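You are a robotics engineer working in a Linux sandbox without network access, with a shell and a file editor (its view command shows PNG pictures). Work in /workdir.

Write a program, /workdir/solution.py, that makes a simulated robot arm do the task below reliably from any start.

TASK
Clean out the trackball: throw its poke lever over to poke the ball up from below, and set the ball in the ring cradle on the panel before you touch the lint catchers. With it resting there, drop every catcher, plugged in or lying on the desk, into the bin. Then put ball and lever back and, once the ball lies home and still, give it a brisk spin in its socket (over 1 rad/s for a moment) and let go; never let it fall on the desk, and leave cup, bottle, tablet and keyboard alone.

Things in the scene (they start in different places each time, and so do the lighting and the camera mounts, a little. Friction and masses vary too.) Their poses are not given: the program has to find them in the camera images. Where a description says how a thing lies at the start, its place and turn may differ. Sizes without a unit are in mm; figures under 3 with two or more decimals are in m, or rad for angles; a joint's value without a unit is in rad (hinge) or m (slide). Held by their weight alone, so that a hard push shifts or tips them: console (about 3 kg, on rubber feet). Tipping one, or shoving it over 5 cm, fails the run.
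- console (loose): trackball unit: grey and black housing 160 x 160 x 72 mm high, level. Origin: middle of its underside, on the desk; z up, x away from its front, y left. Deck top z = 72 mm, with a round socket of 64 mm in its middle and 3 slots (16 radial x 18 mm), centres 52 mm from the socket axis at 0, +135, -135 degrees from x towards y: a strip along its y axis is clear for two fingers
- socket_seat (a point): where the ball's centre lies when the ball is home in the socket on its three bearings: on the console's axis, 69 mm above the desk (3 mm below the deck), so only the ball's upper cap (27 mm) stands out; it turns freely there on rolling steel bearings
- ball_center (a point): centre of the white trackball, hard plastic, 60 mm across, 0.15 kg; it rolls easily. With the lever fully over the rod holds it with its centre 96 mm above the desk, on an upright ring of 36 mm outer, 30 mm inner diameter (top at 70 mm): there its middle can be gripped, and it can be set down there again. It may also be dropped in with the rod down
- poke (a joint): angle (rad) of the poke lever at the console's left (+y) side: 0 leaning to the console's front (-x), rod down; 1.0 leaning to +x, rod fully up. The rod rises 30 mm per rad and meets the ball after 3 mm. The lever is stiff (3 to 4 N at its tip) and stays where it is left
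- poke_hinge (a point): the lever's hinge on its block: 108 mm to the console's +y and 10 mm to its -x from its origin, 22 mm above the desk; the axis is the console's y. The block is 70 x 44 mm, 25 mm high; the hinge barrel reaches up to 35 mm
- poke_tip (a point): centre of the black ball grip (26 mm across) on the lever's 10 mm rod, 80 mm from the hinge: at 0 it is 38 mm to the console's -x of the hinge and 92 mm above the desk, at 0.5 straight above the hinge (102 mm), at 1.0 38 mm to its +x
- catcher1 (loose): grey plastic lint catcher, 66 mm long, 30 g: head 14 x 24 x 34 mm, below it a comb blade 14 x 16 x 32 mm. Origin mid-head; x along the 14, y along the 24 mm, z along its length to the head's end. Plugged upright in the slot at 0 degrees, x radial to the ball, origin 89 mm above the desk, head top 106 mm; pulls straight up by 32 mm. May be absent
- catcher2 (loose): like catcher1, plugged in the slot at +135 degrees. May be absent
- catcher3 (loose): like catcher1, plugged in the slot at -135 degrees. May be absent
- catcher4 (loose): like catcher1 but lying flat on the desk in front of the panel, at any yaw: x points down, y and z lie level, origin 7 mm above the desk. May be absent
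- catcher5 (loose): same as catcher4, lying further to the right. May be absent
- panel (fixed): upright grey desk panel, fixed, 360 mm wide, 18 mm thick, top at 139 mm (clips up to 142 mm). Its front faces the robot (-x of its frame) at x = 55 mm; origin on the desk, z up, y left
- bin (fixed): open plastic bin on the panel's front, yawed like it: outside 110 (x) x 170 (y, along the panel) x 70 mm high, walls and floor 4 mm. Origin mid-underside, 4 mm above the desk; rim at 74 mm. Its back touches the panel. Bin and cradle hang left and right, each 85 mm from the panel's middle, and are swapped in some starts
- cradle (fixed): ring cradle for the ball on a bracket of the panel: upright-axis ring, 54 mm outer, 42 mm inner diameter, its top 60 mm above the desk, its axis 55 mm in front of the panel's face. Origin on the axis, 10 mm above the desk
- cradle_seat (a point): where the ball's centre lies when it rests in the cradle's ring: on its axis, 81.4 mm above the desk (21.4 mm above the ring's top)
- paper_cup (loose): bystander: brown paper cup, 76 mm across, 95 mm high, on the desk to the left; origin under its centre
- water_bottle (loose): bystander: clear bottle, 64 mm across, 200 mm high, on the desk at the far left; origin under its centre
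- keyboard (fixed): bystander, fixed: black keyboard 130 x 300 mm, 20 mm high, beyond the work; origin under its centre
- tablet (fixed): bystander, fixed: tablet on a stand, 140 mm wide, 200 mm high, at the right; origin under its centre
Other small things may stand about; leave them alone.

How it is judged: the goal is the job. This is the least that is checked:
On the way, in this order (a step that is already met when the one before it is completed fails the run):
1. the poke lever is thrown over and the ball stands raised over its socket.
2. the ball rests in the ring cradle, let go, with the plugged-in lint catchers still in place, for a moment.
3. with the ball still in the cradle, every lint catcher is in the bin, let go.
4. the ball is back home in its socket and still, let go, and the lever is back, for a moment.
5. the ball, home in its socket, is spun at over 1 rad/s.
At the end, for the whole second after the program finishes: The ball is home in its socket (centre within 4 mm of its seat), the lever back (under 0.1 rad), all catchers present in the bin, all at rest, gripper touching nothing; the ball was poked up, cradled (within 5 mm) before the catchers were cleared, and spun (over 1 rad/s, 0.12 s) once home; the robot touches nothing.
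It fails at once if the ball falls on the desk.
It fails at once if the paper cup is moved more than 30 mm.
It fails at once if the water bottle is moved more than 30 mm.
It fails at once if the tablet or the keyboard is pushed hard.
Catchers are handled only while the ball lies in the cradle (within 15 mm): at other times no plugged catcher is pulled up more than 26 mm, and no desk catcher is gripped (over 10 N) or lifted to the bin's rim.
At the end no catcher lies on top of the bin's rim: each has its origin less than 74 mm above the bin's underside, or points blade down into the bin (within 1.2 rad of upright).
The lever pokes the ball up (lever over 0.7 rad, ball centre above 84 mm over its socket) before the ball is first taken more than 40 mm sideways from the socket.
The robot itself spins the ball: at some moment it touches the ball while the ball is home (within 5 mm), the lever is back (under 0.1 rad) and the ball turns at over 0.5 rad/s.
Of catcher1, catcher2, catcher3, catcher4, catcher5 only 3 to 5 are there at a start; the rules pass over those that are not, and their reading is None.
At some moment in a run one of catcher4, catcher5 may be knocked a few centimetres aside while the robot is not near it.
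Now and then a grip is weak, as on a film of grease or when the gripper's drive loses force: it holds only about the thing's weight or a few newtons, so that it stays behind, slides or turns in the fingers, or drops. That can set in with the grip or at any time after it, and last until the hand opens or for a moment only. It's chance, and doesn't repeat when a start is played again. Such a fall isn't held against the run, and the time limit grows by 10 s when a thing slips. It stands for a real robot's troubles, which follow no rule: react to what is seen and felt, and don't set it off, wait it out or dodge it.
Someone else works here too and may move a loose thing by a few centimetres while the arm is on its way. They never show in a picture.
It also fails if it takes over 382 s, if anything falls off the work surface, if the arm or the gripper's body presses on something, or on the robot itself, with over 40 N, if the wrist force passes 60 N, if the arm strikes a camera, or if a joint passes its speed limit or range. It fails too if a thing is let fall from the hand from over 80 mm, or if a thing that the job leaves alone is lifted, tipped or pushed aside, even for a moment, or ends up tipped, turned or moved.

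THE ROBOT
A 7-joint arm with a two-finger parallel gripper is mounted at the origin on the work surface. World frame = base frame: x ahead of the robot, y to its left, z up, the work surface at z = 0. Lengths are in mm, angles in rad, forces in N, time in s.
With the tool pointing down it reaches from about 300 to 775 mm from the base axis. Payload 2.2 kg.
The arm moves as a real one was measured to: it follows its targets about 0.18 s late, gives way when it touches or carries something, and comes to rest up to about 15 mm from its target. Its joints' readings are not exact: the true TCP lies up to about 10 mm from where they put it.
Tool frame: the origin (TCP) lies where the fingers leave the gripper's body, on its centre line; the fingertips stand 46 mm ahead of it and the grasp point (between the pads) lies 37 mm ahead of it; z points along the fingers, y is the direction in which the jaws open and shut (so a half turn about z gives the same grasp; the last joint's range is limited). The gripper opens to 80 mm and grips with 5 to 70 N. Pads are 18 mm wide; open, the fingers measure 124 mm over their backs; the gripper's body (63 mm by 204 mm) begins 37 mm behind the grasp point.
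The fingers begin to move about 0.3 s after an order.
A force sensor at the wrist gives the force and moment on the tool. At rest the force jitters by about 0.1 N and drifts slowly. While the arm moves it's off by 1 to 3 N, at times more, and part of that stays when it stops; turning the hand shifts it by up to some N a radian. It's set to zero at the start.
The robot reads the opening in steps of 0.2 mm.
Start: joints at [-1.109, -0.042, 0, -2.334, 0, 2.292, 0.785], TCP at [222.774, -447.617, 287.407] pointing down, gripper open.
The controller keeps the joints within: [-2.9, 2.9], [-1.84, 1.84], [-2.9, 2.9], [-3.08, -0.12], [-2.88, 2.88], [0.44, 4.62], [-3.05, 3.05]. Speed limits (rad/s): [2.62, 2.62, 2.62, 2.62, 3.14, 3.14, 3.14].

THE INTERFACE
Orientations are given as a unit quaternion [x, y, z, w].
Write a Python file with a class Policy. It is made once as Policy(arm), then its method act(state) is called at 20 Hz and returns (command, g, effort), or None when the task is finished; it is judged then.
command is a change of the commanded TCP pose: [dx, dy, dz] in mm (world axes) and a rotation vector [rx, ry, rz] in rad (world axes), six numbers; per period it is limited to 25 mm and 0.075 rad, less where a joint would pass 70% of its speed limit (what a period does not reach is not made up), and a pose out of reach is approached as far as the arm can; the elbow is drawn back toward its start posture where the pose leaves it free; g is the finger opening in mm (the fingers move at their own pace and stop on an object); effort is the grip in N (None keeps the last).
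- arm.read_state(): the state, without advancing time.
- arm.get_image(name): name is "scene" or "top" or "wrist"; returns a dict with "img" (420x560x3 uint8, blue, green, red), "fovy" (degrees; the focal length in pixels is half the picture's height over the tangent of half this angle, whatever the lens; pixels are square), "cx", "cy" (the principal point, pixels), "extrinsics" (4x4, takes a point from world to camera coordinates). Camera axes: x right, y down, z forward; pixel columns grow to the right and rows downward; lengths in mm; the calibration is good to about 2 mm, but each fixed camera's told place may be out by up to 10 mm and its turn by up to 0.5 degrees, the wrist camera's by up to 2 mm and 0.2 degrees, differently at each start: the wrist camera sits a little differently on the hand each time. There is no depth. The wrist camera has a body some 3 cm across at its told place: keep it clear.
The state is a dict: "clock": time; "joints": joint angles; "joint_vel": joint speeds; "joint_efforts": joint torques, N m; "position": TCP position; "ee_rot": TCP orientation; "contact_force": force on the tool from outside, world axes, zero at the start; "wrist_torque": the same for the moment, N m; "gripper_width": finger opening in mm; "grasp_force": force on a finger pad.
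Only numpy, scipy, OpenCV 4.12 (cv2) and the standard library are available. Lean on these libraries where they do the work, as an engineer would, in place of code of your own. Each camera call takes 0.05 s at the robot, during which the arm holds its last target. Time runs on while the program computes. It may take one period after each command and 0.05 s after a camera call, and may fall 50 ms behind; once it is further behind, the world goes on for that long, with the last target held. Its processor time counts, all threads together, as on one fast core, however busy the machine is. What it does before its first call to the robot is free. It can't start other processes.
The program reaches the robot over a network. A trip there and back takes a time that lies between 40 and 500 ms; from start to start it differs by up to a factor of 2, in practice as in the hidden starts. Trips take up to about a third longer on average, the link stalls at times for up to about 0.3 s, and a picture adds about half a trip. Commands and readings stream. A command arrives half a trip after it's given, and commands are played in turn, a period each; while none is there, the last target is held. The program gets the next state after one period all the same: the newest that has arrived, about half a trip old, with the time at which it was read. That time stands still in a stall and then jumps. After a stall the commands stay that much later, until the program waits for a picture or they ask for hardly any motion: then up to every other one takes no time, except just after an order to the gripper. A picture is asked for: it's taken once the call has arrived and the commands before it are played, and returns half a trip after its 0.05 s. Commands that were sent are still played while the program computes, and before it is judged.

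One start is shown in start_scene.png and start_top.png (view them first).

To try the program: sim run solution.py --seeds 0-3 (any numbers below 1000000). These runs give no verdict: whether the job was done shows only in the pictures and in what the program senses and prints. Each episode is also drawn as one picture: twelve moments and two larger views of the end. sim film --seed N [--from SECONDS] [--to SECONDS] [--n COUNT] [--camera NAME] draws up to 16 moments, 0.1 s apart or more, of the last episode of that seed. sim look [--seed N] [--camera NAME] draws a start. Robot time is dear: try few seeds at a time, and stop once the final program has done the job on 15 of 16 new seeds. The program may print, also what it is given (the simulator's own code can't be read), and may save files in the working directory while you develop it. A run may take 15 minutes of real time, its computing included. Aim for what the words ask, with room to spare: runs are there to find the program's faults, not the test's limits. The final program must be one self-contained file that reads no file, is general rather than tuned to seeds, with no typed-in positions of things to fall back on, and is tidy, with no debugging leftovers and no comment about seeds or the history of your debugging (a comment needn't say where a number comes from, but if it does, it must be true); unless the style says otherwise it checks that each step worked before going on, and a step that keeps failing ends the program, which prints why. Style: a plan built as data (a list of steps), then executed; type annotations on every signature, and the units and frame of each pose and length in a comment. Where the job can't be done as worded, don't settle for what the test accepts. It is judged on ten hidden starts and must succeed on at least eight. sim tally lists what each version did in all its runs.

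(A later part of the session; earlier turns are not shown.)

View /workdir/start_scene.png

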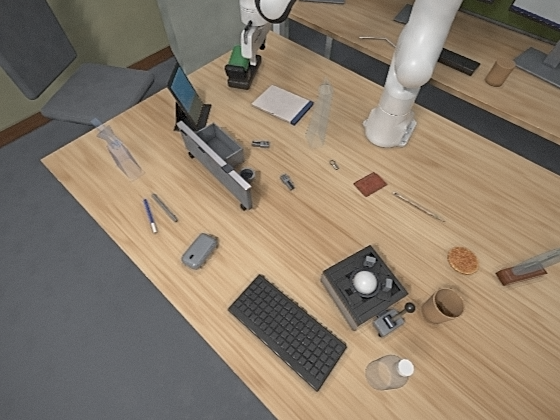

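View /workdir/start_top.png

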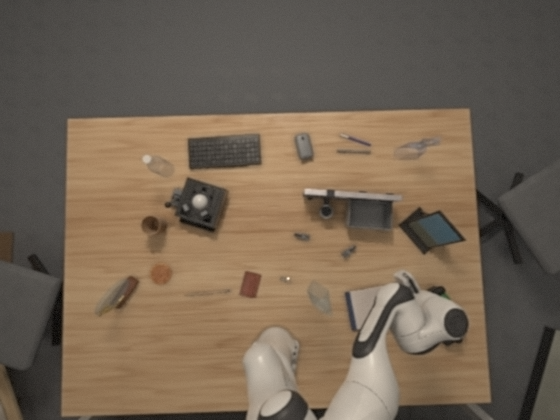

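```bash
cd /workdir && wc -l src.py && sed -n 1,560p src.py
```

```bash
cd /workdir && sed -n 560,1100p src.py
```

```bash
cd /workdir && sed -n 1100,1700p src.py
```

```text
1648 src.py
"""Clean out the trackball.

Conventions: lengths in mm, angles in rad, forces in N, times in s. Positions and poses are in the
world (robot base) frame as the joint readings give it, unless a comment names another frame.
The fixed top camera finds things roughly; the wrist camera measures them again just before each
grip, which also cancels most of the error of the joint readings.
"""
from __future__ import annotations

import itertools
from dataclasses import dataclass, field, replace
from functools import cached_property, partial
from typing import Any, Callable, Generator, Iterable, Optional, Sequence

import cv2
import numpy as np
from scipy.ndimage import gaussian_filter1d, map_coordinates
from scipy.optimize import differential_evolution, least_squares
from scipy.spatial.transform import Rotation

cv2.setNumThreads(1)

Array = np.ndarray
Motion = Generator[Array, None, Any]  # yields one 6-vector command per period
Stencil = Callable[[Array, Array], Array]  # weights over an object's own (x, y), mm

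UP = np.array([0.0, 0.0, 1.0])
NEAREST_X = 290.0  # mm: the arm cannot work nearer to its base

# Console frame, mm: origin in the middle of its underside, x away from its front, y left.
DECK_HALF, DECK_Z = 80.0, 72.0
BALL_RADIUS, BALL_HOME_Z, BALL_RAISED_Z = 30.0, 69.0, 96.0
HINGE = np.array([-10.0, 108.0, 22.0])
LEVER_LENGTH, KNOB_RADIUS = 80.0, 13.0
SLOT_RADIUS, PLUG_ORIGIN_Z, PLUG_TOP_Z = 52.0, 89.0, 106.0
SLOT_ANGLES = (0.0, 0.75 * np.pi, -0.75 * np.pi)  # rad from the console's x

# Panel frame, mm: origin on the desk, the panel's face at x = 55, bin and cradle centred on x = 0.
PANEL_FACE_X, PANEL_BACK_X, PANEL_HALF_Y, PANEL_TOP_Z = 55.0, 73.0, 180.0, 139.0
HANG_Y = 85.0
BIN_HALF_X, BIN_HALF_Y, BIN_RIM_Z, BIN_FLOOR_Z = 55.0, 85.0, 74.0, 8.0
RING_RADIUS, RING_BOTTOM_Z, RING_TOP_Z, CRADLE_SEAT_Z = 27.0, 33.0, 60.0, 81.4

# Frame of a lying catcher, mm: origin on the desk under the middle of its head, x to the blade's end.
HEAD_HALF_LENGTH, BLADE_END = 17.0, 49.0
HEAD_WIDTH, BLADE_WIDTH, CATCHER_THICKNESS = 24.0, 16.0, 14.0

BOTTLE_RADIUS, BOTTLE_HEIGHT = 32.0, 200.0  # mm
CUP_RADIUS, CUP_HEIGHT = 38.0, 95.0  # mm


class StepFailed(Exception):
    """A step did not have its effect; the message says what was seen or felt."""


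# ------------------------------------------------------------------------------------- geometry

@dataclass(frozen=True)
class Frame:
    """An upright object frame: origin in the world (mm) and yaw about the world's z (rad)."""
    origin: Array
    yaw: float

    @property
    def matrix(self) -> Array:
        c, s = np.cos(self.yaw), np.sin(self.yaw)
        return np.array([[c, -s, 0.0], [s, c, 0.0], [0.0, 0.0, 1.0]])

    def to_world(self, points: Any) -> Array:
        return np.asarray(points, float) @ self.matrix.T + self.origin

    def to_local(self, points: Any) -> Array:
        return (np.asarray(points, float) - self.origin) @ self.matrix


def knob_centre(angle: Any) -> Array:
    """Centre of the lever's ball grip (console frame, mm) at a lever angle (rad)."""
    lean = np.asarray(angle) - 0.5
    return HINGE + LEVER_LENGTH * np.stack([np.sin(lean), 0 * lean, np.cos(lean)], -1)


def slot_frame(console: Frame, angle: float) -> Frame:
    """Frame on the desk under a catcher slot, x radial to the ball."""
    centre = SLOT_RADIUS * np.array([np.cos(angle), np.sin(angle), 0.0])
    return Frame(console.to_world(centre), console.yaw + angle)


def grid(*axes: Any) -> Array:
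    """All combinations of the given coordinates, one point per row."""
    return np.stack(np.meshgrid(*axes, indexing="ij"), -1).reshape(-1, len(axes)).astype(float)


def rectangle_distance(x: Array, y: Array, half_x: float, half_y: float) -> Array:
    """Distance (mm, negative inside) from a centred rectangle, with square corners."""
    return np.maximum(np.abs(x) - half_x, np.abs(y) - half_y)


# --------------------------------------------------------------------------------------- vision

class View:
    """One picture with its pinhole calibration."""

    def __init__(self, picture: dict[str, Any]) -> None:
        self.colour = picture["img"].astype(np.float32)
        self.focal = self.colour.shape[0] / 2 / np.tan(np.radians(picture["fovy"]) / 2)  # pixels
        self.principal = np.array([picture["cx"], picture["cy"]])  # pixels
        self.extrinsics = np.asarray(picture["extrinsics"], float)
        self.eye = np.linalg.inv(self.extrinsics)[:3, 3]  # world, mm
        smooth = cv2.GaussianBlur(self.colour, (0, 0), 0.7)
        self.blue, red = smooth[..., 0], smooth[..., 2]
        warmth = (red - self.blue) / (red + self.blue + 10.0)
        wood = np.median(warmth[warmth > 0.15]) if np.any(warmth > 0.15) else 0.3
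        # +1 on the grey, black and white parts, -1 on the wooden desk, in light and shade alike.
        self.grey = np.clip((0.58 - warmth / wood) * 3.2, -1.0, 1.0).astype(np.float32)

    def project(self, points: Array) -> Array:
        """World points (mm) to pixels (column, row)."""
        local = points @ self.extrinsics[:3, :3].T + self.extrinsics[:3, 3]
        return self.principal + self.focal * local[..., :2] / np.maximum(local[..., 2:], 1.0)

    @staticmethod
    def read(image: Array, pixels: Array) -> Array:
        """Interpolated values of a one-channel image; NaN outside it."""
        return map_coordinates(image, [pixels[..., 1], pixels[..., 0]], order=1, cval=np.nan)

    def sample(self, image: Array, points: Array) -> Array:
        """Values of a one-channel image at world points (mm); NaN outside the picture."""
        return self.read(image, self.project(points))


@dataclass(frozen=True)
class Area:
    """A level search raster: world x and y coordinates (mm) of its cells."""
    xs: Array
    ys: Array

    @staticmethod
    def around(centre: Sequence[float], half_x: float, half_y: float, cell: float) -> Area:
        return Area(centre[0] + np.arange(-half_x, half_x, cell), centre[1] + np.arange(-half_y, half_y, cell))

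    def points(self, z: float) -> Array:
        return grid(self.xs, self.ys, [z]).reshape(len(self.xs), len(self.ys), 3)


def contrast(inside: Array, outside: Array) -> Array:
    """Stencil weights that give half the mean over one region less half the mean over another."""
    return 0.5 * (inside / inside.sum() - outside / outside.sum())


def correlate(area: Area, layers: Sequence[tuple[Array, Stencil]], yaws: Array, reach: float) -> Array:
    """Score [yaw, x, y] of an object whose stencils (within `reach` mm) are laid over maps of the area."""
    cell = area.xs[1] - area.xs[0]
    steps = cell * np.arange(-int(reach / cell), int(reach / cell) + 1)
    dx, dy = np.meshgrid(steps, steps, indexing="ij")
    scores = np.zeros((len(yaws), len(area.xs), len(area.ys)), np.float32)
    for score, c, s in zip(scores, np.cos(yaws), np.sin(yaws)):
        for plan, stencil in layers:
            kernel = stencil(c * dx + s * dy, c * dy - s * dx).astype(np.float32)
            score += cv2.filter2D(np.nan_to_num(plan), -1, kernel, borderType=cv2.BORDER_CONSTANT)
    return scores


def best_frame(area: Area, scores: Array, yaws: Array, z: float) -> tuple[Frame, float]:
    k, i, j = np.unravel_index(np.argmax(scores), scores.shape)
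    return Frame(np.array([area.xs[i], area.ys[j], z]), float(yaws[k])), float(scores[k, i, j])


def outline(corners: Any, z: float, spacing: float, closed: bool = True) -> Array:
    """Rows (point, outward normal) along an anticlockwise polygon at height z; object frame, mm."""
    corners = np.asarray(corners, float)
    rows = []
    for a, b in list(zip(corners, np.roll(corners, -1, 0)))[:None if closed else -1]:
        length = np.linalg.norm(b - a)
        count = max(int(length / spacing), 1)
        normal = np.array([b[1] - a[1], a[0] - b[0], 0.0]) / length
        rows += [np.r_[a + (b - a) * (k + 0.5) / count, z, normal] for k in range(count)]
    return np.array(rows)


def fit_outline(view: View, edges: Array, frame: Frame, searches: Sequence[int],
                known_height: bool = False) -> tuple[Frame, float]:
    """Refine a frame so that the object's top edges fall on grey-to-wood edges of the picture.

    `searches` are the search ranges (pixels) of successive rounds. A small tilt is fitted too and
    dropped: it comes from the joint readings. Also returns the share of the edge points that fit.
    """
    sight = frame.to_local(view.eye) - edges[:, :3]
    edges = edges[np.sum(sight * edges[:, 3:], 1) < 0.03 * sight[:, 2]]  # no side face shows behind these
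    middle = edges[:, :3].mean(0)

    def placed(change: Array) -> Array:
        tilt = Rotation.from_rotvec(np.r_[change[4:], 0.0] / 100)
        return shifted(change).to_world(tilt.apply(edges[:, :3] - middle) + middle)

    def shifted(change: Array) -> Frame:
        return Frame(frame.origin + change[:3] * (1, 1, not known_height), frame.yaw + change[3] / 100)

    fitted, share = np.zeros(6), 0.0
    for search in searches:
        points, normals = placed(fitted), edges[:, 3:] @ shifted(fitted).matrix.T
        pixels = view.project(points)
        along = view.project(points + np.cross(normals, UP)) - pixels
        across = np.stack([along[:, 1], -along[:, 0]], 1) / (np.linalg.norm(along, axis=1, keepdims=True) + 1e-9)
        across *= np.sign(np.sum(across * (view.project(points + normals) - pixels), 1, keepdims=True))
        offsets = np.arange(-search - 2.5, search + 2.6, 0.25)  # pixels
        lines = pixels[:, None] + offsets[:, None] * across[:, None]
        slope = np.sqrt(sum(gaussian_filter1d(view.read(view.colour[..., c], lines), 3.0, order=1) ** 2
                            for c in range(3)))
        grey = view.read(view.grey, lines)
        strength = np.nan_to_num(slope[:, 10:-10] * np.clip(grey[:, :-20] - grey[:, 20:] - 0.4, 0.0, None))
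        found = strength.max(1) > 0.7
        if found.sum() < 12:
            return frame, 0.0
        targets = pixels + offsets[10:-10][strength.argmax(1), None] * across

        def misfit(change: Array) -> Array:
            gaps = np.sum((view.project(placed(change)) - targets) * across, 1)
            return np.r_[gaps[found], 0.1 * change[:4], 0.07 * search * change[4:]]

        result = least_squares(misfit, fitted, loss="cauchy", f_scale=0.2 * search, xtol=1e-3, ftol=1e-4)
        fitted, share = result.x, float(np.sum(np.abs(result.fun[:-6]) < 1.0) / len(edges))
    return shifted(fitted), share


def sphere_contrast(view: View, image: Array, centres: Array, radius: float, margin: float) -> Array:
    """How much brighter than its surroundings a sphere at each centre (world, mm) is along its rim.

    Compares `margin` mm inside and outside the rim; the result lies in -1..1.
    """
    sight = centres - view.eye
    distance = np.linalg.norm(sight, axis=1, keepdims=True)
    right = np.cross(sight, view.extrinsics[1, :3])
    right /= np.linalg.norm(right, axis=1, keepdims=True)
    turns = np.linspace(0, 2 * np.pi, 32, endpoint=False)[:, None]
    spokes = np.cos(turns) * right[:, None] + np.sin(turns) * np.cross(sight / distance, right)[:, None]
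    rim = (radius / np.sqrt(np.maximum(1 - (radius / distance) ** 2, 0.01)))[:, None]
    inner, outer = (view.sample(image, centres[:, None] + (rim + m) * spokes) for m in (-margin, margin))
    return np.nan_to_num(np.tanh(3.0 * (inner - outer) / (inner + outer + 10.0))).mean(1)


def measure_ball(view: View, guess: Array, spread: float, spread_z: float) -> tuple[Array, float]:
    """Centre of the ball (world, mm) within the given spreads (mm) of a guess, and its rim contrast."""
    centre, score = guess, 0.0
    for half, half_z, margin in ((spread, spread_z, max(spread / 4, 2.5)),
                                 (spread / 4, min(spread_z, 9.0), 1.5), (1.5, min(spread_z, 3.0), 1.0)):
        across = np.linspace(-half, half, 9)
        level = centre + grid(across, across, [0.0])
        sight = (centre - view.eye) / (centre - view.eye)[2]
        centres = np.vstack([level + rise * sight for rise in np.unique(np.linspace(-half_z, half_z, 9))])
        scores = sphere_contrast(view, view.blue, centres, BALL_RADIUS, margin)
        centre, score = centres[scores.argmax()], float(scores.max())
    return centre, score


def measure_lever(view: View, console: Frame) -> float:
    """The lever's angle (rad), from where its black grip shows."""
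    angles = np.arange(-0.15, 1.15, 0.01)
    scores = -sphere_contrast(view, view.colour[..., 2], console.to_world(knob_centre(angles)), KNOB_RADIUS, 2.5)
    if scores.max() < 0.3:
        raise StepFailed("the lever's grip is not to be seen")
    return float(np.mean(angles[scores > 0.95 * scores.max()]))


def deck_stencil(x: Array, y: Array) -> Array:
    distance = rectangle_distance(x, y, DECK_HALF, DECK_HALF)
    return contrast((distance < 0) & (distance > -20), (distance > 0) & (distance < 20))


def block_stencil(x: Array, y: Array) -> Array:
    block = rectangle_distance(x - HINGE[0], y - HINGE[1], 35.0, 22.0) < 0
    return 0.2 * block / block.sum()


def ball_stencil(x: Array, y: Array) -> Array:
    radius = np.hypot(x, y)
    return contrast(radius < 24, (radius > 34) & (radius < 75))


def find_console(view: View, area: Area, yaws: Array, z: float, with_ball: bool) -> Frame:
    """Rough console frame: a grey square and the lever's block, on request with the white ball."""
    deck = area.points(z + DECK_Z)
    layers = [(view.sample(view.grey, deck), deck_stencil),
              (view.sample(view.grey, area.points(z + HINGE[2])), block_stencil)]
    if with_ball:
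        brightness = np.log(view.sample(view.blue, deck) + 10.0)
        layers.append((brightness - np.nanmedian(brightness), ball_stencil))
    frame, score = best_frame(area, correlate(area, layers, yaws, 145.0), yaws, z)
    if score < (0.5 if with_ball else 0.2):
        raise StepFailed("the console is not to be seen")
    return frame


DECK_EDGES = outline(DECK_HALF * np.array([(-1, -1), (1, -1), (1, 1), (-1, 1)]), DECK_Z, 4.0)


def measure_console(view: View, guess: Frame) -> Frame:
    """Console frame from a wrist picture; the console may lie some centimetres from the guess."""
    frame, share = fit_outline(view, DECK_EDGES, guess, (12, 5, 2))
    if share < 0.5:
        area = Area.around(guess.origin, 170.0, 170.0, 4.0)
        rough = find_console(view, area, guess.yaw + np.arange(-0.4, 0.41, 0.05), guess.origin[2], False)
        frame, share = max((frame, share), fit_outline(view, DECK_EDGES, rough, (12, 5, 2)), key=lambda fit: fit[1])
    if share < 0.3 or abs(frame.origin[2]) > 20:
        raise StepFailed("the console's outline does not fit the picture")
    return frame


def find_panel(view: View, area: Area, yaws: Array) -> tuple[Frame, float]:
    """Rough panel frame, and the bin's y in it (mm); the cradle hangs at the opposite y."""
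    top, rim = (view.sample(view.grey, area.points(z)) for z in (PANEL_TOP_Z, BIN_RIM_Z))

    def bar(x: Array, y: Array) -> Array:
        distance = rectangle_distance(x - PANEL_BACK_X + 9, y, 9, PANEL_HALF_Y)
        return contrast(distance < 0, (distance > 0) & (distance < 20) & (x > PANEL_FACE_X))

    fits = []
    for bin_y in (HANG_Y, -HANG_Y):
        def hung(x: Array, y: Array) -> Array:
            distance = np.minimum(rectangle_distance(x, y - bin_y, BIN_HALF_X, BIN_HALF_Y),
                                  np.hypot(x, y + bin_y) - RING_RADIUS)
            return contrast((distance < 0) & (distance > -25), (distance > 0) & (distance < 20) & (x < 35))

        fits.append((*best_frame(area, correlate(area, [(top, bar), (rim, hung)], yaws, 225.0), yaws, 0.0), bin_y))
    frame, score, bin_y = max(fits, key=lambda fit: fit[1])
    if score < 0.6:
        raise StepFailed("the panel is not to be seen")
    return frame, bin_y


def panel_edges(bin_y: float) -> Array:
    """Outline rows of the cradle's ring, the bin's rim and the panel's back; panel frame, mm."""
    turns = np.linspace(0.6, 2 * np.pi - 0.6, 41)
    ring = np.c_[RING_RADIUS * np.cos(turns), RING_RADIUS * np.sin(turns) - bin_y]
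    rim = np.array([(35, BIN_HALF_Y), (-BIN_HALF_X, BIN_HALF_Y), (-BIN_HALF_X, -BIN_HALF_Y), (35, -BIN_HALF_Y)])
    back = [(PANEL_BACK_X, -PANEL_HALF_Y), (PANEL_BACK_X, PANEL_HALF_Y)]
    return np.vstack([outline(ring, RING_TOP_Z, 4.0, False), outline(rim + (0, bin_y), BIN_RIM_Z, 4.0, False),
                      outline(back, PANEL_TOP_Z, 10.0, False)])


def measure_panel(view: View, guess: Frame, bin_y: float, known_height: bool) -> Frame:
    """Panel frame from a wrist picture taken from above; the guess may be some millimetres out."""
    frame, share = fit_outline(view, panel_edges(bin_y), guess, (12, 6, 3, 2), known_height)
    if share < 0.35 or abs(frame.origin[2]) > 20:
        raise StepFailed("bin and cradle do not fit the picture")
    return frame


def find_ball(view: View, area: Area) -> Array:
    """Rough centre of the ball (world, mm) anywhere in an area, taken to be at its home height."""
    centres = area.points(BALL_HOME_Z).reshape(-1, 3)
    centres = centres[view.sample(view.grey, centres) > 0]
    scores = sphere_contrast(view, view.blue, centres, BALL_RADIUS - 1, 8.0)
    if scores.max() < 0.3:
        raise StepFailed("the ball is not to be seen")
    return centres[scores.argmax()]


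def find_bottle(view: View, area: Area, console: Frame) -> Optional[Array]:
    """Foot of the water bottle (world, mm), from its white cap left of the console; None if none shows."""
    caps = area.points(BOTTLE_HEIGHT).reshape(-1, 3)
    away = caps - console.origin
    caps = caps[(view.sample(view.grey, caps) > 0) & (away[:, 1] > 60) & (np.linalg.norm(away[:, :2], axis=1) > 130)]
    scores = sphere_contrast(view, view.blue, caps, 15.0, 8.0)
    return caps[scores.argmax()] * (1, 1, 0) if len(caps) and scores.max() > 0.45 else None


def find_cup(view: View, area: Area, console: Frame) -> Optional[Array]:
    """Foot of the paper cup (world, mm), from its dark brown mouth left of the console; None if none shows."""
    def mouth(x: Array, y: Array) -> Array:
        radius = np.hypot(x, y)
        return contrast(radius < CUP_RADIUS - 3, (radius > CUP_RADIUS + 2) & (radius < CUP_RADIUS + 20))

    points = area.points(CUP_HEIGHT)
    brightness = np.log(view.sample(view.blue, points) + 10.0)
    warm = view.sample(view.grey, points) < -0.8
    scores = correlate(area, [((np.nanmedian(brightness) - brightness) * warm, mouth)], np.zeros(1), 60.0)
    away = points - console.origin
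    scores[:, (away[..., 1] < 60) | (np.linalg.norm(away[..., :2], axis=-1) < 130) | (points[..., 0] < NEAREST_X + 40)] = 0.0
    frame, score = best_frame(area, scores, np.zeros(1), 0.0)
    DBG('cup', frame.origin, round(score, 2))
    return frame.origin if score > 0.1 else None


def slot_is_filled(view: View, slot: Frame) -> bool:
    """Whether a catcher stands in a slot seen from straight above: a light head shows, or a black hole."""
    def level(xs: Any, ys: Any, z: float) -> float:
        return float(np.nanmedian(view.sample(view.blue, slot.to_world(grid(xs, ys, [z])))))

    middle = level(np.linspace(-4, 4, 5), np.linspace(-5, 5, 5), PLUG_ORIGIN_Z)
    deck = level(np.linspace(-6, 6, 5), [-28, -24, -20, 20, 24, 28], DECK_Z)
    DBG('slot', round(middle / deck, 2))
    return middle > 0.8 * deck


@dataclass(frozen=True)
class Catcher:
    """A catcher that lies flat or on its narrow side."""
    frame: Frame
    on_side: bool

    @property
    def height(self) -> float:
        return HEAD_WIDTH if self.on_side else CATCHER_THICKNESS

    @property
    def middle(self) -> Array:
        return self.frame.to_world([(BLADE_END - HEAD_HALF_LENGTH) / 2, 0.0, self.height / 2])

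    def width_at(self, x: float) -> float:
        """Its level width (mm) at `x` mm from the middle of its head."""
        return CATCHER_THICKNESS if self.on_side else HEAD_WIDTH if x < HEAD_HALF_LENGTH + 5 else BLADE_WIDTH

    def points(self) -> Array:
        """World points (mm) along its edges."""
        rows = [grid([x], np.array([-0.5, 0.5]) * self.width_at(x), [2.0, self.height])
                for x in np.linspace(-HEAD_HALF_LENGTH, BLADE_END, 9)]
        return self.frame.to_world(np.vstack(rows))

    def top_points(self) -> Array:
        """World points (mm) spread over its upper face."""
        points = grid(np.arange(-16.0, BLADE_END, 3), np.arange(-10.5, 11, 3), [self.height])
        return self.frame.to_world(points[self.distance(points[:, 0], points[:, 1]) < 0])

    def distance(self, x: Array, y: Array) -> Array:
        """Distance (mm) from its outline, in its own frame."""
        head = rectangle_distance(x, y, HEAD_HALF_LENGTH, self.width_at(0.0) / 2)
        blade = rectangle_distance(x - BLADE_END / 2, y, BLADE_END / 2, self.width_at(BLADE_END) / 2)
        return np.minimum(head, blade)


def match_catcher(view: View, shown: Array, centre: Array, half: float, cell: float, yaws: Array,
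                  on_side: bool) -> tuple[Catcher, float]:
    """Best catcher within `half` mm of `centre` (on the desk, mm) in a grey map with hidden parts NaN.

    The score is about 0.9 for a catcher in full view and shrinks with the part that is hidden.
    """
    model = Catcher(Frame(centre, 0.0), on_side)
    reach = BLADE_END + 12.0
    area = Area.around(centre, half + reach, half + reach, cell)
    grey = view.sample(shown, area.points(centre[2] + model.height - 2.0))

    def body(x: Array, y: Array) -> Array:
        weights = np.clip(-model.distance(x, y) / cell, 0.0, 1.0)
        return weights / weights.sum()

    def border(x: Array, y: Array) -> Array:
        weights = np.clip((3.5 - np.abs(model.distance(x, y) - 4.5)) / cell, 0.0, 1.0)
        return weights / weights.sum()

    scores = correlate(area, [(1.5 * grey - 0.5, body), (-0.6 * (grey + 1.0), border)], yaws, reach)
    scores[:, np.abs(area.points(0.0) - centre)[..., :2].max(-1) > half] = -1.0
    frame, score = best_frame(area, scores, yaws, centre[2])
    return Catcher(frame, on_side), score


def grey_patches(view: View, shown: Array, area: Area, z: float) -> list[Array]:
    """The connected grey patches of a picture, each as the points (mm) it covers on the level z."""
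    points = area.points(z)
    mask = cv2.morphologyEx((view.sample(shown, points) > 0).astype(np.uint8), cv2.MORPH_OPEN, np.ones((3, 3)))
    count, labels = cv2.connectedComponents(mask)
    return [points[labels == label] for label in range(1, count)]


def find_catchers(view: View, shown: Array, area: Area, desk_z: float) -> list[Catcher]:
    """The catchers lying in an area of the desk (whose height reads `desk_z` mm), best match first."""
    cell = area.xs[1] - area.xs[0]
    shown, found = shown.copy(), []
    for patch in grey_patches(view, shown, area, desk_z + CATCHER_THICKNESS - 2.0):
        size = len(patch) * cell ** 2  # mm^2
        if not 160 < size < 4000:
            continue
        centre = np.r_[patch.mean(0)[:2], desk_z]
        for _ in range(1 + int(size > 2000)):
            rough = (match_catcher(view, shown, centre, np.ptp(patch, axis=0).max() / 2 + 14, 2.0,
                                   np.arange(0, 2 * np.pi, 0.13), on_side) for on_side in (False, True))
            catcher, _ = max(rough, key=lambda fit: fit[1] - 0.1 * fit[0].on_side)
            catcher, score = match_catcher(view, shown, catcher.frame.origin, 4.0, 1.0,
                                           catcher.frame.yaw + np.arange(-0.12, 0.13, 0.03), catcher.on_side)
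            visible = np.mean(np.isfinite(view.sample(shown, catcher.top_points())))
            DBG('patch', np.round(centre), size, round(score, 2), round(visible, 2), catcher.on_side, np.round(catcher.frame.origin), round(catcher.frame.yaw, 2))
            if visible > (0.8 if catcher.on_side else 0.12) and score > 0.55 * visible:
                found.append((score, catcher))
                blank(view, shown, catcher.points(), 2)
    return [catcher for _, catcher in sorted(found, key=lambda fit: -fit[0])]


def lighter_on_deck(view: View, console: Frame, before: View, console_before: Frame) -> Array:
    """Map of a picture: +1 where the deck is lighter than in an earlier one, -1 elsewhere on it, NaN off it."""
    corners = grid([-DECK_HALF, DECK_HALF], [-DECK_HALF, DECK_HALF], [DECK_Z])
    now, then = view.project(console.to_world(corners)), before.project(console_before.to_world(corners))
    warp = cv2.getPerspectiveTransform(then.astype(np.float32), now.astype(np.float32))
    earlier = cv2.warpPerspective(before.blue, warp, view.blue.shape[::-1])
    change = np.log((view.blue + 10.0) / (earlier + 10.0))
    deck = cv2.fillConvexPoly(np.zeros_like(change), cv2.convexHull(now.round().astype(np.int32)), 1.0) > 0
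    lighter = (change > np.median(change[deck]) + 0.22).astype(np.float32)
    lighter = cv2.morphologyEx(cv2.medianBlur(lighter, 5), cv2.MORPH_CLOSE, np.ones((15, 15)))
    shown = np.where(deck, 2 * lighter - 1, np.nan).astype(np.float32)
    for angle in SLOT_ANGLES:  # a plugged head may have made these parts light before
        head = slot_frame(console, angle).to_world(grid([-7, 7], [-12, 12], [PLUG_TOP_Z]))
        blank(view, shown, head, 2)
    return shown


def blank(view: View, image: Array, points: Array, border: int) -> None:
    """Set the part of an image to NaN that a convex body (world points, mm) covers, plus a border (pixels)."""
    hull = cv2.convexHull(np.clip(view.project(points), -4000, 4000).round().astype(np.int32))
    cv2.fillConvexPoly(image, hull, np.nan)
    cv2.polylines(image, [hull], True, np.nan, 2 * border)


# ------------------------------------------------------------------------- hand and obstacles

GRASP_DEPTH, TIP_DEPTH = 37.0, 9.0  # mm: from the TCP to the grasp point, from there to the fingertips
MAX_OPENING = 80.0  # mm


@dataclass(frozen=True)
class Pose:
    """A hand pose: grasp point (world, mm) and angles (rad), all zero when it points down, camera ahead.

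    `yaw` turns it about the vertical and is not wrapped; `pitch` leans the fingers toward the camera's
    side; `roll` tips the line of the jaws. The hand frame is the tool frame moved to the grasp point.
    """
    point: Array
    yaw: float
    pitch: float = 0.0
    roll: float = 0.0

    @cached_property
    def matrix(self) -> Array:
        return Rotation.from_euler("ZYX", [self.yaw, -self.pitch, np.pi + self.roll]).as_matrix()

    @property
    def vector(self) -> Array:
        return np.r_[self.point, self.yaw, self.pitch, self.roll]

    @staticmethod
    def of(vector: Array) -> Pose:
        return Pose(vector[:3], *vector[3:])

    @staticmethod
    def from_matrix(point: Array, matrix: Array) -> Pose:
        yaw, pitch, roll = Rotation.from_matrix(matrix * (1, -1, -1)).as_euler("ZYX")
        return Pose(point, yaw, -pitch, roll)

    def moved(self, shift: Any) -> Pose:
        return replace(self, point=self.point + shift)

    def backed(self, distance: float) -> Pose:
        """The pose `distance` mm back along the fingers."""
        return self.moved(-distance * self.matrix[:, 2])

    def to_world(self, points: Any) -> Array:
        return np.asarray(points, float) @ self.matrix.T + self.point

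    def to_local(self, points: Any) -> Array:
        return (np.asarray(points, float) - self.point) @ self.matrix


def sphere_points(radius: float) -> Array:
```

```text
def sphere_points(radius: float) -> Array:
    """Points on a sphere of the given radius (mm) about the origin."""
    directions = grid(*[np.linspace(-1, 1, 4)] * 3)
    return radius * directions / np.linalg.norm(directions, axis=1, keepdims=True)


def finger_points(opening: float, side: float) -> Array:
    """Points on one finger (side -1 or +1) at an opening (mm); hand frame, mm."""
    profile = [(9, 0, 13), (0, 0, 14), (-9, 0, 15), (-18, 4, 20), (-27, 8, 25), (-37, 8, 25)]  # z, inner y, outer y
    return np.vstack([grid([-9, 0, 9], side * (opening / 2 + np.linspace(inner, outer, 3)), [z])
                      for z, inner, outer in profile])


def body_points() -> Array:
    """Points on the gripper's body and on the wrist above it; hand frame, mm."""
    box = grid(np.linspace(-1, 1, 5), np.linspace(-102, 102, 21), [0, -7, -14, -30, -48, -66])  # z from the TCP
    box = box[(np.abs(box[:, 0]) == 1) | (np.abs(box[:, 1]) == 102) | (box[:, 2] == 0)]
    box[:, 0] *= np.interp(box[:, 2], [-14, -7, 0], [31.5, 27, 20])  # the long lower edges are bevelled
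    box[:, 2] -= GRASP_DEPTH
    turns, heights = grid(np.arange(0, 2 * np.pi, 0.4), [-112, -140, -170, -200]).T
    return np.vstack([box, np.c_[52 * np.cos(turns), 52 * np.sin(turns), heights]])


@dataclass(frozen=True)
class Solid:
    """An obstacle: an upright box (half sizes, mm) about a frame's origin, grown by `round_xy` mm in
    the level directions (a cylinder, if the box is a line) and by `round_all` mm in all (a sphere)."""
    frame: Frame
    half: Sequence[float]
    round_xy: float = 0.0
    round_all: float = 0.0

    @staticmethod
    def box(frame: Frame, low: Sequence[float], high: Sequence[float], round_xy: float = 0.0) -> Solid:
        """The box between two corners given in `frame` (mm)."""
        return Solid(Frame(frame.to_world(np.add(low, high) / 2), frame.yaw), np.subtract(high, low) / 2, round_xy)

    @staticmethod
    def sphere(centre: Array, radius: float) -> Solid:
        return Solid(Frame(centre, 0.0), (0.0, 0.0, 0.0), 0.0, radius)

    def distances(self, points: Array) -> Array:
        """Distances (mm, negative inside) of world points from it."""
        x, y, z = (np.abs(self.frame.to_local(points)) - self.half).T
        level = np.hypot(np.maximum(x, 0), np.maximum(y, 0)) + np.minimum(np.maximum(x, y), 0) - self.round_xy
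        outside = np.hypot(np.maximum(level, 0), np.maximum(z, 0))
        return outside + np.minimum(np.maximum(level, z), 0) - self.round_all

    def hull(self) -> Array:
        """World points (mm) whose convex hull is the solid."""
        turns = np.arange(0, 2 * np.pi, np.pi / 8)
        rounding = self.round_xy * np.c_[np.cos(turns), np.sin(turns), 0 * turns]
        rounding = sphere_points(self.round_all) if self.round_all else rounding
        corners = grid(*[(-h, h) for h in self.half])
        return self.frame.to_world((corners[:, None] + rounding).reshape(-1, 3))


def clearance(solids: Iterable[Solid], points: Array, enough: float = 40.0) -> float:
    """Least distance (mm, at most `enough`) of world points from the solids."""
    low, high = points.min(0), points.max(0)
    least = enough
    for solid in solids:
        reach = np.array([np.hypot(*solid.half[:2]) + solid.round_xy] * 2 + [solid.half[2]]) + solid.round_all
        if np.all(solid.frame.origin + reach + least > low) and np.all(solid.frame.origin - reach - least < high):
            least = min(least, float(solid.distances(points).min()))
    return least


@dataclass
class Scene:
    """What is known of the things on the desk; world frame, mm and rad."""
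    console: Frame
    panel: Frame
    bin_y: float  # the bin's y in the panel frame
    bottle: Optional[Array]  # its foot, if it was seen
    cup: Optional[Array]  # likewise
    ball: Optional[Array]  # its centre; None while it is in the hand or lost
    lever: float = 0.0
    plugged: list[float] = field(default_factory=lambda: list(SLOT_ANGLES))  # angles of the slots not known to be empty
    clutter: list[Solid] = field(default_factory=list)  # other things on the desk, taken to be tall

    @property
    def cradle_seat(self) -> Array:
        return self.panel.to_world([0.0, -self.bin_y, CRADLE_SEAT_Z])

    def bin_block(self) -> Solid:
        """The bin with all that is in and under it."""
        y = self.bin_y
        return Solid.box(self.panel, (-BIN_HALF_X, y - BIN_HALF_Y, -20), (BIN_HALF_X, y + BIN_HALF_Y, BIN_RIM_Z))

    def panel_solids(self) -> list[Solid]:
        y, hx, hy = self.bin_y, BIN_HALF_X, BIN_HALF_Y
        walls = [((-hx, y - hy), (4 - hx, y + hy)), ((hx - 4, y - hy), (hx, y + hy)),
                 ((-hx, y - hy), (hx, y - hy + 4)), ((-hx, y + hy - 4), (hx, y + hy))]
        return [Solid.box(self.panel, (PANEL_FACE_X - 3, -PANEL_HALF_Y, 0), (PANEL_BACK_X + 3, PANEL_HALF_Y, 142)),
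                *(Solid.box(self.panel, (*low, 4), (*high, BIN_RIM_Z)) for low, high in walls),
                Solid.box(self.panel, (-hx, y - hy, 4), (hx, y + hy, BIN_FLOOR_Z)),
                Solid.box(self.panel, (0, -y, RING_BOTTOM_Z), (0, -y, RING_TOP_Z), RING_RADIUS),
                Solid.box(self.panel, (0, -y - 11, RING_BOTTOM_Z - 6), (PANEL_FACE_X, -y + 11, RING_BOTTOM_Z + 8)),
                *(Solid.box(self.panel, (42, foot - 12, 0), (86, foot + 12, 22)) for foot in (-140, 140))]

    def housing_solids(self, height: float) -> list[Solid]:
        return [Solid.box(self.console, (-DECK_HALF, -DECK_HALF, 0), (DECK_HALF, DECK_HALF, height)),
                Solid.box(self.console, (-DECK_HALF - 22, -DECK_HALF + 5, 0), (-DECK_HALF, DECK_HALF - 5, 25)),
                Solid.box(self.console, HINGE - (35, 28, 22), HINGE + (35, 22, 13))]

    def lever_solids(self) -> list[Solid]:
        hinge, knob = self.console.to_world([HINGE, knob_centre(self.lever)])
        return [Solid.sphere(knob, KNOB_RADIUS), *(Solid.sphere(p, 8.0) for p in np.linspace(hinge, knob, 6)[1:-1])]

    def solids(self, without: Any = None) -> list[Solid]:
        """All obstacles, except the one to be handled: "ball", "lever", "deck" or a slot's angle."""
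        solids = self.panel_solids() + self.housing_solids(DECK_Z - 15 if without == "deck" else DECK_Z)
        solids += [Solid.box(slot_frame(self.console, angle), (-7, -12, DECK_Z), (7, 12, PLUG_TOP_Z))
                   for angle in self.plugged if angle != without]
        if without != "lever":
            solids += self.lever_solids()
        if without != "ball" and self.ball is not None:
            solids.append(Solid.sphere(self.ball, BALL_RADIUS + 3))
        for foot, radius, height in ((self.bottle, BOTTLE_RADIUS, BOTTLE_HEIGHT), (self.cup, CUP_RADIUS, CUP_HEIGHT)):
            if foot is not None:  # seen from afar only, hence the extra room
                solids.append(Solid.box(Frame(foot, 0.0), (0, 0, 0), (0, 0, height + 5), radius + 12))
        return solids


# ------------------------------------------------------------------------------ arm and servo

PERIOD = 0.05  # s
TURN_RATE, TILT_RATE = 1.1, 0.4  # rad/s; tilting takes the wrist near its singular posture
LINKS = ((0, 333, 0), (0, 0, -1), (0, 316, 1), (82.5, 0, 1), (-82.5, 384, -1), (0, 0, 1), (88, 0, 1))  # a, d (mm), twist
FLANGE_TO_TCP = 66.0  # mm
JOINT_LOW = np.array([-2.9, -1.84, -2.9, -3.08, -2.88, 0.44, -3.05])  # rad
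JOINT_HIGH = np.array([2.9, 1.84, 2.9, -0.12, 2.88, 4.62, 3.05])  # rad
JOINT_STEP = np.array([0.055, 0.06, 0.055, 0.06, 0.06, 0.07, 0.085])  # rad per period, well under the controller's cap
JOINT_FRICTION = np.array([0.65, 1.1, 0.65, 1.0, 0.83, 0.6, 0.52])  # N m, measured
JOINT_STIFFNESS = np.diag([40.0, 30.0, 50.0, 25.0, 35.0, 25.0, 10.0])  # N m/rad
FLANGE_STIFFNESS = np.diag([400.0, 400.0, 400.0, 15.0, 15.0, 15.0])  # N/m and N m/rad
METRIC = np.array([1e-3, 1e-3, 1e-3, 1.0, 1.0, 1.0])  # takes (mm, rad) to (m, rad)


def kinematics(joints: Array, depth: float) -> tuple[Array, Array, Array]:
    """Pose (4x4, mm) and Jacobian (m, rad) of the point `depth` mm ahead of the TCP; joint centres (mm)."""
    pose, axes, origins = np.eye(4), [], []
    for (a, d, twist), angle in zip(LINKS, joints - np.r_[np.zeros(6), np.pi / 4]):
        c, s, level = np.cos(angle), np.sin(angle), 1 - abs(twist)
        pose = pose @ np.array([[c, -s, 0, a], [s * level, c * level, -twist, -d * twist],
                                [s * twist, c * twist, level, d * level], [0, 0, 0, 1]])
        axes.append(pose[:3, 2].copy())
        origins.append(pose[:3, 3].copy())
    pose[:3, 3] += (107.0 + FLANGE_TO_TCP + depth) * pose[:3, 2]
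    centres = np.array(origins)
    return pose, np.vstack([np.cross(axes, pose[:3, 3] - centres).T / 1000, np.transpose(axes)]), centres


def pose_gap(point: Array, matrix: Array, from_point: Array, from_matrix: Array) -> Array:
    """Shift (mm) and rotation vector (rad), in world axes, that lead from one pose to another."""
    return np.r_[point - from_point, Rotation.from_matrix(matrix @ from_matrix.T).as_rotvec()]


def size(gap: Array) -> float:
    """One figure (mm) for a pose gap: its shift, or what its turn amounts to at the hand's ends."""
    return float(max(np.linalg.norm(gap[:3]), 90.0 * np.linalg.norm(gap[3:])))


def unwound(pose: Pose) -> Pose:
    """The same pose with its yaw in the turn that the last joint can reach."""
    middle = np.arctan2(pose.point[1], pose.point[0]) + np.pi / 4
    return replace(pose, yaw=middle + (pose.yaw - middle + np.pi) % (2 * np.pi) - np.pi)


def reachable(pose: Pose, solids: Sequence[Solid], last_resort: bool = False) -> bool:
    """Whether the arm can take a pose with its joints well inside their ranges and its forearm clear.

    Only as a last resort may it come near the singular posture (upper arm upright, hand in line
    with the forearm), where it follows its commands poorly.
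    """
    azimuth = np.arctan2(pose.point[1], pose.point[0])
    joints = np.array([azimuth, 0.2, 0.0, -2.2, 0.0, 2.4, azimuth + np.pi / 4 - pose.yaw])
    margin = np.array([0.2, 0.2, 0.2, 0.12, 0.3, 0.2, 0.25])  # rad
    for _ in range(12):
        tool, jacobian, centres = kinematics(joints, GRASP_DEPTH)
        gap = pose_gap(pose.point, pose.matrix, tool[:3, 3], tool[:3, :3]) * METRIC
        if np.abs(gap).max() < 2e-3:
            forearm = np.vstack([np.linspace(centres[3], centres[4], 6), centres[6]])
            regular = abs(joints[4]) < 1.3 and np.hypot(max(np.pi - joints[5], 0), max(joints[1], 0)) > 0.3
            return bool(np.all((joints > JOINT_LOW + margin) & (joints < JOINT_HIGH - margin))
                        and (regular or last_resort and abs(joints[4]) < 2.4)
                        and forearm[:, 2].min() > 105 and clearance(solids, forearm, 80) > 70)
        step = np.linalg.pinv(jacobian * (1, 1, 0, 1, 1, 1, 1)) @ gap
        joints += step / max(1.0, 2 * np.abs(step).max())
    return False


def timed_path(poses: Sequence[Pose], speed: float) -> list[Pose]:
    """One pose per period along straight legs at up to `speed` (mm/s), with the corners rounded."""
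    vectors = np.array([pose.vector for pose in poses])
    legs = np.diff(vectors, axis=0)
    durations = np.max([np.linalg.norm(legs[:, :3], axis=1) / speed, np.abs(legs[:, 3]) / TURN_RATE,
                        np.linalg.norm(legs[:, 4:], axis=1) / TILT_RATE], axis=0)
    times = np.r_[0.0, np.cumsum(durations + 1e-6)]
    window = np.hanning(7 if speed < 130 else 12)[1:-1]
    ramp = len(window) * PERIOD
    samples = np.arange(-ramp, times[-1] + ramp + PERIOD, PERIOD)
    path = [np.convolve(np.interp(samples, times, column), window / window.sum(), "valid") for column in vectors.T]
    return [Pose.of(vector) for vector in np.transpose(path)[2:]]


class Hand:
    """Steers the hand along reference poses and works the gripper.

    The arm is a soft spring with dry friction in every joint. The command therefore leads the
    reference by most of what it takes to overcome that friction and to carry the load; what
    remains is integrated away while the reference rests.
    """

    def __init__(self, arm: Any) -> None:
        self.arm = arm
        self.state = arm.read_state()
        self.reference = self.pose
        self.sent_point = np.array(self.state["position"], float)  # commanded TCP, mm
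        self.sent_matrix = self.reference.matrix
        self.overload = 0.0  # the last step as a multiple of what one period allows
        self.slip_direction = np.zeros(7)  # per joint, -1..1
        self.opening, self.effort = MAX_OPENING, 20.0  # mm, N
        self.load = np.zeros(3)  # force that the hand is to exert, N, world axes
        self.held: Optional[Array] = None  # points of the thing in the hand; hand frame, mm
        self.least_width = 0.0  # a narrower grip (mm) means that the thing has gone
        self.slips = 0
        view = self.look()
        self.camera = self.pose.to_local(view.eye)  # hand frame, mm
        self.camera_axes = view.extrinsics[:3, :3] @ self.pose.matrix  # takes hand axes to camera axes
        self.body = np.vstack([body_points(), self.camera + sphere_points(27.0)])

    @property
    def pose(self) -> Pose:
        """The pose that the joint readings give."""
        matrix = Rotation.from_quat(self.state["ee_rot"]).as_matrix()
        return unwound(Pose.from_matrix(self.state["position"] + GRASP_DEPTH * matrix[:, 2], matrix))

    def pose_of(self, view: View) -> Pose:
        """The pose that the hand had when a wrist picture was taken."""
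        matrix = view.extrinsics[:3, :3].T @ self.camera_axes
        return Pose.from_matrix(view.eye - matrix @ self.camera, matrix)

    @property
    def clock(self) -> float:
        return float(self.state["clock"])

    @property
    def force(self) -> Array:
        return np.array(self.state["contact_force"], float)

    @property
    def width(self) -> float:
        return float(self.state["gripper_width"])

    def points(self, opening: float, loaded: bool = True) -> Array:
        """Points on the hand at an opening (mm) and, if `loaded`, on what it holds; hand frame, mm."""
        held = [self.held] if loaded and self.held is not None else []
        return np.vstack([self.body, finger_points(opening, -1), finger_points(opening, 1), *held])

    def error(self) -> Array:
        """What the hand lacks to the reference: mm at the grasp point and rad, world axes."""
        now = self.pose
        return pose_gap(self.reference.point, self.reference.matrix, now.point, now.matrix)

    def tick(self) -> Array:
        """The next command."""
        if self.held is not None and self.width < self.least_width:
            self.held, self.load, self.slips = None, np.zeros(3), self.slips + 1
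            raise StepFailed("the thing slipped out of the fingers")
        joints = np.asarray(self.state["joints"], float)
        jacobian, at_flange = kinematics(joints, GRASP_DEPTH)[1], kinematics(joints, -FLANGE_TO_TCP)[1]
        behind = np.linalg.pinv(jacobian) @ (self.error() * METRIC)  # rad per joint
        self.slip_direction += 0.4 * (np.clip(behind / 0.002, -1, 1) - self.slip_direction)
        torque = 0.85 * JOINT_FRICTION * self.slip_direction + jacobian[:3].T @ self.load
        stiffness = JOINT_STIFFNESS + at_flange.T @ FLANGE_STIFFNESS @ at_flange
        lead = jacobian @ np.linalg.solve(stiffness, torque) / METRIC
        matrix = Rotation.from_rotvec(lead[3:]).as_matrix() @ self.reference.matrix
        point = self.reference.point + lead[:3] - GRASP_DEPTH * matrix[:, 2]
        command = pose_gap(point, matrix, self.sent_point, self.sent_matrix)
        joint_step = np.linalg.pinv(kinematics(joints + behind, 0.0)[1]) @ (command * METRIC)
        self.overload = max(np.linalg.norm(command[:3]) / 22, np.linalg.norm(command[3:]) / 0.07,
                            np.abs(joint_step / JOINT_STEP).max())
        command /= max(1.0, self.overload)
        self.book(command)
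        return command

    def book(self, change: Array) -> None:
        """Change the pose that the controller is believed to aim at; mm and rad, world axes."""
        self.sent_point = self.sent_point + change[:3]
        self.sent_matrix = Rotation.from_rotvec(change[3:]).as_matrix() @ self.sent_matrix

    def wait(self, duration: float) -> Motion:
        for _ in range(round(duration / PERIOD)):
            yield self.tick()

    def follow(self, path: Sequence[Pose], force_limit: float = 14.0) -> Motion:
        """Run along a path; if the force changes by more than the limit (N), back up and fail."""
        before, strikes = self.force, 0
        for index, self.reference in enumerate(path):
            strikes = strikes + 1 if np.linalg.norm(self.force - before) > force_limit else 0
            if strikes > 1:
                for self.reference in path[max(index - 16, 0):index][::-1]:
                    yield self.tick()
                raise StepFailed("the hand ran into something")
            yield self.tick()
            if self.overload > 1.5:
                yield self.tick()

    def move(self, goal: Pose, speed: float) -> Motion:
        """Straight move at `speed` (mm/s)."""
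        yield from self.follow(timed_path([self.reference, goal], speed))

    def settle(self, tolerance: float, patience: float = 2.5) -> Motion:
        """Hold the reference until the hand rests within `tolerance` mm, for at most `patience` s more."""
        yield from self.wait(0.45)
        last, read_at, calm = self.error(), self.clock, 0
        for _ in range(round(patience / PERIOD)):
            yield self.tick()
            if self.clock == read_at:  # the link has stalled
                continue
            error = self.error()
            slow = size(error - last) < 10.0 * (self.clock - read_at)  # 10 mm/s
            last, read_at, calm = error, self.clock, calm + 1 if slow and size(error) < tolerance else 0
            if calm > 2:
                break
            if slow and np.linalg.norm(self.force) < 7.0:
                at_tcp = error[:3] - GRASP_DEPTH * np.cross(error[3:], self.reference.matrix[:, 2])
                self.book(-1.3 * PERIOD * np.r_[at_tcp, error[3:]])
        DBG('settle', round(self.state['clock'], 1), _, np.round(self.error()[:3], 1), np.round(self.error()[3:], 3), np.round(self.force, 1))

    def set_fingers(self, opening: float, effort: float) -> Motion:
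        """Order an opening (mm) and a grip (N), and wait until the fingers have stopped."""
        self.opening, self.effort = opening, effort
        first = last = self.width
        ordered = changed = self.clock
        while self.clock < ordered + 3.0:
            yield self.tick()
            if abs(self.width - last) > 0.7:
                last, changed = self.width, self.clock
            if (abs(last - first) > 2 or abs(last - opening) < 2) and self.clock > changed + 0.3:
                return

    def release(self, opening: float) -> Motion:
        self.held, self.load = None, np.zeros(3)
        yield from self.set_fingers(opening, self.effort)

    def look(self, camera: str = "wrist") -> View:
        return View(self.arm.get_image(camera))

    def eye_at(self, eye: Array, yaw: float, pitch: float = 0.0, roll: float = 0.0) -> Pose:
        """The pose that puts the wrist camera at a world point (mm)."""
        pose = Pose(eye, yaw, pitch, roll)
        return pose.moved(-pose.matrix @ self.camera)


# ------------------------------------------------------------------------------------- planning

@dataclass(frozen=True)
class Approach:
    """A way to work on something: hand poses from the contact outward, and the opening (mm)."""
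    poses: Sequence[Pose]
    opening: float
    cost: float = 0.0  # lower is preferred

    @staticmethod
    def along(contact: Pose, shifts: Sequence[Any], opening: float, cost: float) -> Approach:
        """An approach whose further poses lie at the given shifts (world, mm) from the contact."""
        contact = unwound(contact)
        return Approach([contact, *(contact.moved(shift) for shift in shifts)], opening, cost)

    def swept(self) -> list[Pose]:
        """Poses about 10 mm apart along the way."""
        return [a.moved(share * (b.point - a.point)) for a, b in zip(self.poses, self.poses[1:])
                for share in np.linspace(0, 1, 2 + int(np.linalg.norm(b.point - a.point) / 10))[1:]]


def choose(hand: Hand, options: Iterable[Approach], solids: Sequence[Solid], wanted: float, least: float,
           bystanders: Sequence[Solid] = (), load: Optional[Array] = None,
           loaded: bool = True, last_resort: bool = False) -> Optional[Approach]:
    """The best reachable approach, weighing its cost against the room (mm) it leaves below `wanted`.

    None if no approach leaves `least` mm. `load` is world points (mm) that leave with the hand.
    """
    best, best_cost = None, np.inf
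    for option in sorted(options, key=lambda option: option.cost):
        if option.cost >= best_cost:
            break
        contact = option.poses[0]
        needed = max(least, wanted * (1 - (best_cost - option.cost) / 3))
        points = contact.to_world(hand.points(option.opening, loaded))
        room = min(clearance(solids, points, wanted), points[:len(hand.body), 2].min())
        if room < needed:
            continue
        shifts = np.array([pose.point - contact.point for pose in option.swept()])[:, None]
        room = min(room, clearance(solids, (points + shifts).reshape(-1, 3), wanted))
        if room < needed:
            continue
        if load is not None and clearance(solids, (load + shifts).reshape(-1, 3), 3.0) < clearance(solids, load, 3.0) - 0.5:
            continue
        cost = option.cost + 3 * (1 - room / wanted) + (2.0 if clearance(bystanders, points, 8.0) < 8.0 else 0.0)
        if cost < best_cost and all(reachable(pose, solids, last_resort) for pose in (contact, option.poses[-1])):
            best, best_cost, best_room = option, cost, room
    if best: DBG('choose', np.round(best.poses[0].vector, 2), best.opening, round(best.cost, 2), 'room', round(best_room, 1))
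    return best


def turn_cost(hand: Hand, pose: Pose) -> float:
    """A small cost for turning the hand from where it is to a pose's yaw."""
    return 0.12 * abs(unwound(pose).yaw - hand.reference.yaw)


def catcher_grips(hand: Hand, catcher: Catcher) -> list[Approach]:
    """Grips on a lying catcher, across it or from end to end, with the fingertips down on the desk."""
    across = [(x, twist, catcher.width_at(x) + 22 + 40 * abs(twist), cost + 1.5 * abs(twist))
              for x, cost in ((8, 0.0), (-3, 0.15), (32, 0.3), (-13, 0.6), (44, 0.7))
              for twist in (0, -0.2, 0.2, -0.4, 0.4)]
    lengthwise = [((BLADE_END - HEAD_HALF_LENGTH) / 2, np.pi / 2, MAX_OPENING, 0.7)]
    options = []
    for (x, twist, opening, cost), flip, pitch, roll in itertools.product(
            across + lengthwise, (0, np.pi), (0, -0.25, 0.25, -0.5, 0.5, -0.75, 0.75), (0, -0.17, 0.17)):
        if roll and twist:
            continue
        height = TIP_DEPTH * (np.cos(pitch) + abs(np.sin(pitch))) + abs(np.sin(roll)) * (opening / 2 + 10)
        point = catcher.frame.to_world([x, 0.0, height])
        contact = Pose(point, catcher.frame.yaw + twist + flip, pitch, roll)
        lean = -np.sin(pitch) * np.array([np.cos(contact.yaw), np.sin(contact.yaw), 0.0])
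        cost += 0.8 * abs(pitch) + 4 * abs(roll) + turn_cost(hand, contact)
        options.append(Approach.along(contact, [65 * (lean + UP)], opening, cost))
        if abs(pitch) > 0.3:
            out = 45 * lean / np.linalg.norm(lean) + 4 * UP
            options.append(Approach.along(contact, [out, out + 65 * (lean + UP)], opening, cost + 0.3))
    return options


def catcher_press(hand: Hand, catcher: Catcher, solids: Sequence[Solid], side: float) -> tuple[Pose, float]:
    """The roomiest pose, and its opening (mm), with one fingertip (side -1 or +1) on top of a catcher."""
    def pressing(choice: Array) -> tuple[Pose, float]:
        x, yaw, pitch, roll, opening = choice
        pose = Pose(catcher.frame.to_world([x, 0.0, catcher.height]), yaw, pitch, roll)
        tips = pose.to_world(grid([-9, 9], side * (opening / 2 + np.array([0, 12])), [TIP_DEPTH]))
        touch = np.average(tips, axis=0, weights=np.exp(tips[:, 2].min() - tips[:, 2]))
        return unwound(pose.moved(pose.point - np.r_[touch[:2], tips[:, 2].min()])), opening

    def badness(choice: Array) -> float:
        pose, opening = pressing(choice)
        points = pose.to_world(hand.points(opening))
        room = min(clearance(solids, points, 12.0), points[:len(hand.body), 2].min() - 4.0,
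                   2 * (points[:, 2].min() - catcher.frame.origin[2] - 5.0))
        wound = abs(pose.yaw - np.arctan2(pose.point[1], pose.point[0]) - np.pi / 4)
        cost = -room + 2 * abs(pose.pitch) + 2 * abs(pose.roll) + abs(choice[0] - 10) / 15 + 50 * max(wound - 2.5, 0.0)
        return cost + 10.0 * (room > -4 and not reachable(pose, solids, last_resort=True))

    bounds = [(4 - HEAD_HALF_LENGTH, BLADE_END - 4), (-np.pi, np.pi), (-0.9, 0.9), (-0.55, 0.55), (0.0, MAX_OPENING)]
    return pressing(differential_evolution(badness, bounds, popsize=12, maxiter=40, polish=False).x)


def catcher_drags(hand: Hand, catcher: Catcher, solids: Sequence[Solid]) -> list[Approach]:
    """Ways to drag a catcher toward the open under one fingertip: contact, end of the drag, way out."""
    body = catcher.points()
    near = [solid for solid in solids if solid.distances(body).min() < 190]
    options = []
    for side in (-1, 1):
        contact, opening = catcher_press(hand, catcher, near, side)
        for turn, length in itertools.product(np.arange(0, 2 * np.pi, np.pi / 12), (30, 55, 80)):
            shift = length * np.array([np.cos(turn), np.sin(turn), 0.0])
            if clearance(near, (body + np.linspace(shift / 8, shift, 8)[:, None]).reshape(-1, 3), 2.0) < clearance(near, body, 2.0) - 0.5:
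                continue
            cost = 2.0 - clearance(near, body + shift + 50 * UP, 80.0) / 40 + length / 200
            for out in (70 * UP, 20 * UP - 60 * contact.matrix[:, 2]):
                options.append(Approach.along(contact, [shift, shift + out], opening, cost))
    return options


def in_sight(hand: Hand, pose: Pose, targets: Array) -> bool:
    """Whether world points (mm) show in the wrist picture from a pose, clear of the fingers."""
    x, y, z = (pose.to_local(targets) - hand.camera).T
    along, across = np.arctan2(-x, z), np.arctan2(y, np.hypot(x, z))
    return bool(np.all((along > -0.14) & (along < 0.68) & (np.abs(across) < 0.6)))


def unhidden_share(eye: Array, targets: Array, solids: Sequence[Solid]) -> float:
    """The share of world points (mm) that no solid hides from an eye."""
    rays = targets + np.linspace(0.02, 0.6, 24)[:, None, None] * (eye - targets)
    gaps = np.min([solid.distances(rays.reshape(-1, 3)) for solid in solids], axis=0)
    return float(np.mean(gaps.reshape(rays.shape[:2]).min(0) > 3.0))


# -------------------------------------------------------------------------------------- the job

TRAVEL_SPEED, CARRY_SPEED, CLOSE_SPEED = 280.0, 200.0, 60.0  # mm/s
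BALL_WEIGHT = 1.5  # N
WORK_AREA = Area.around((520.0, 0.0), 330.0, 640.0, 4.0)  # the desk in front of the robot, within its reach


class Job:
    """The steps of the job. Each looks before it acts, so that it can be tried again after a failure."""

    def __init__(self, arm: Any) -> None:
        self.hand = Hand(arm)
        self.start = self.hand.reference  # from here the arm hides nothing from the top camera
        self.scene: Scene
        self.panel_at_cradle: Frame  # the panel's frame as it reads with the hand over the cradle
        self.console_from_above: Frame  # the console's frame as it reads with the hand over it
        self.bare_deck: Optional[tuple[View, Frame]] = None  # the console before any catcher was pulled
        self.way_out: Sequence[Pose] = []  # leads from the place of work back into the open
        self.refuted: list[Array] = []  # where a close look showed no catcher after all (world, mm)
        self.drops = 0  # how often the hand has gone to the bin

    # Moving about

    def travel(self, goal: Pose, speed: float = TRAVEL_SPEED) -> Motion:
        """Go to a pose in the open by the lowest path that keeps clear of everything."""
        hand, goal = self.hand, unwound(goal)
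        points = hand.points(max(hand.width, hand.opening))
        solids = self.scene.solids()

        def room(poses: Sequence[Pose]) -> float:
            return clearance(solids, np.vstack([pose.to_world(points) for pose in poses]), 22.0)

        ends = (hand.reference, goal)
        wanted = room(ends) - 2.0
        tried = []
        for height in np.arange(min(pose.point[2] for pose in ends), 330.0, 20.0):
            raised = [pose.moved(max(height - pose.point[2], 0.0) * UP) for pose in ends]
            path = timed_path([ends[0], *raised, goal], speed)
            middle = [pose for pose in path[::2]
                      if min(np.linalg.norm((pose.point - end.point)[:2]) for end in ends) > 50]
            tried.append((min(room(path[::2]) - wanted, room(middle) - 20.0 if middle else 0.0), path))
            if tried[-1][0] >= 0:
                break
        yield from hand.follow(max(tried, key=lambda entry: entry[0])[1] if tried else timed_path(ends, speed))

    def enter(self, approach: Approach, tolerance: Optional[float] = 1.2, speed: float = TRAVEL_SPEED) -> Motion:
        """Go to an approach's outer end and in to its contact, there to settle within `tolerance` mm."""
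        if self.hand.held is None:
            self.hand.opening = approach.opening
        yield from self.travel(approach.poses[-1], speed)
        yield from self.hand.settle(2.5, 5.0)
        if size(self.hand.error()) > 7:
```

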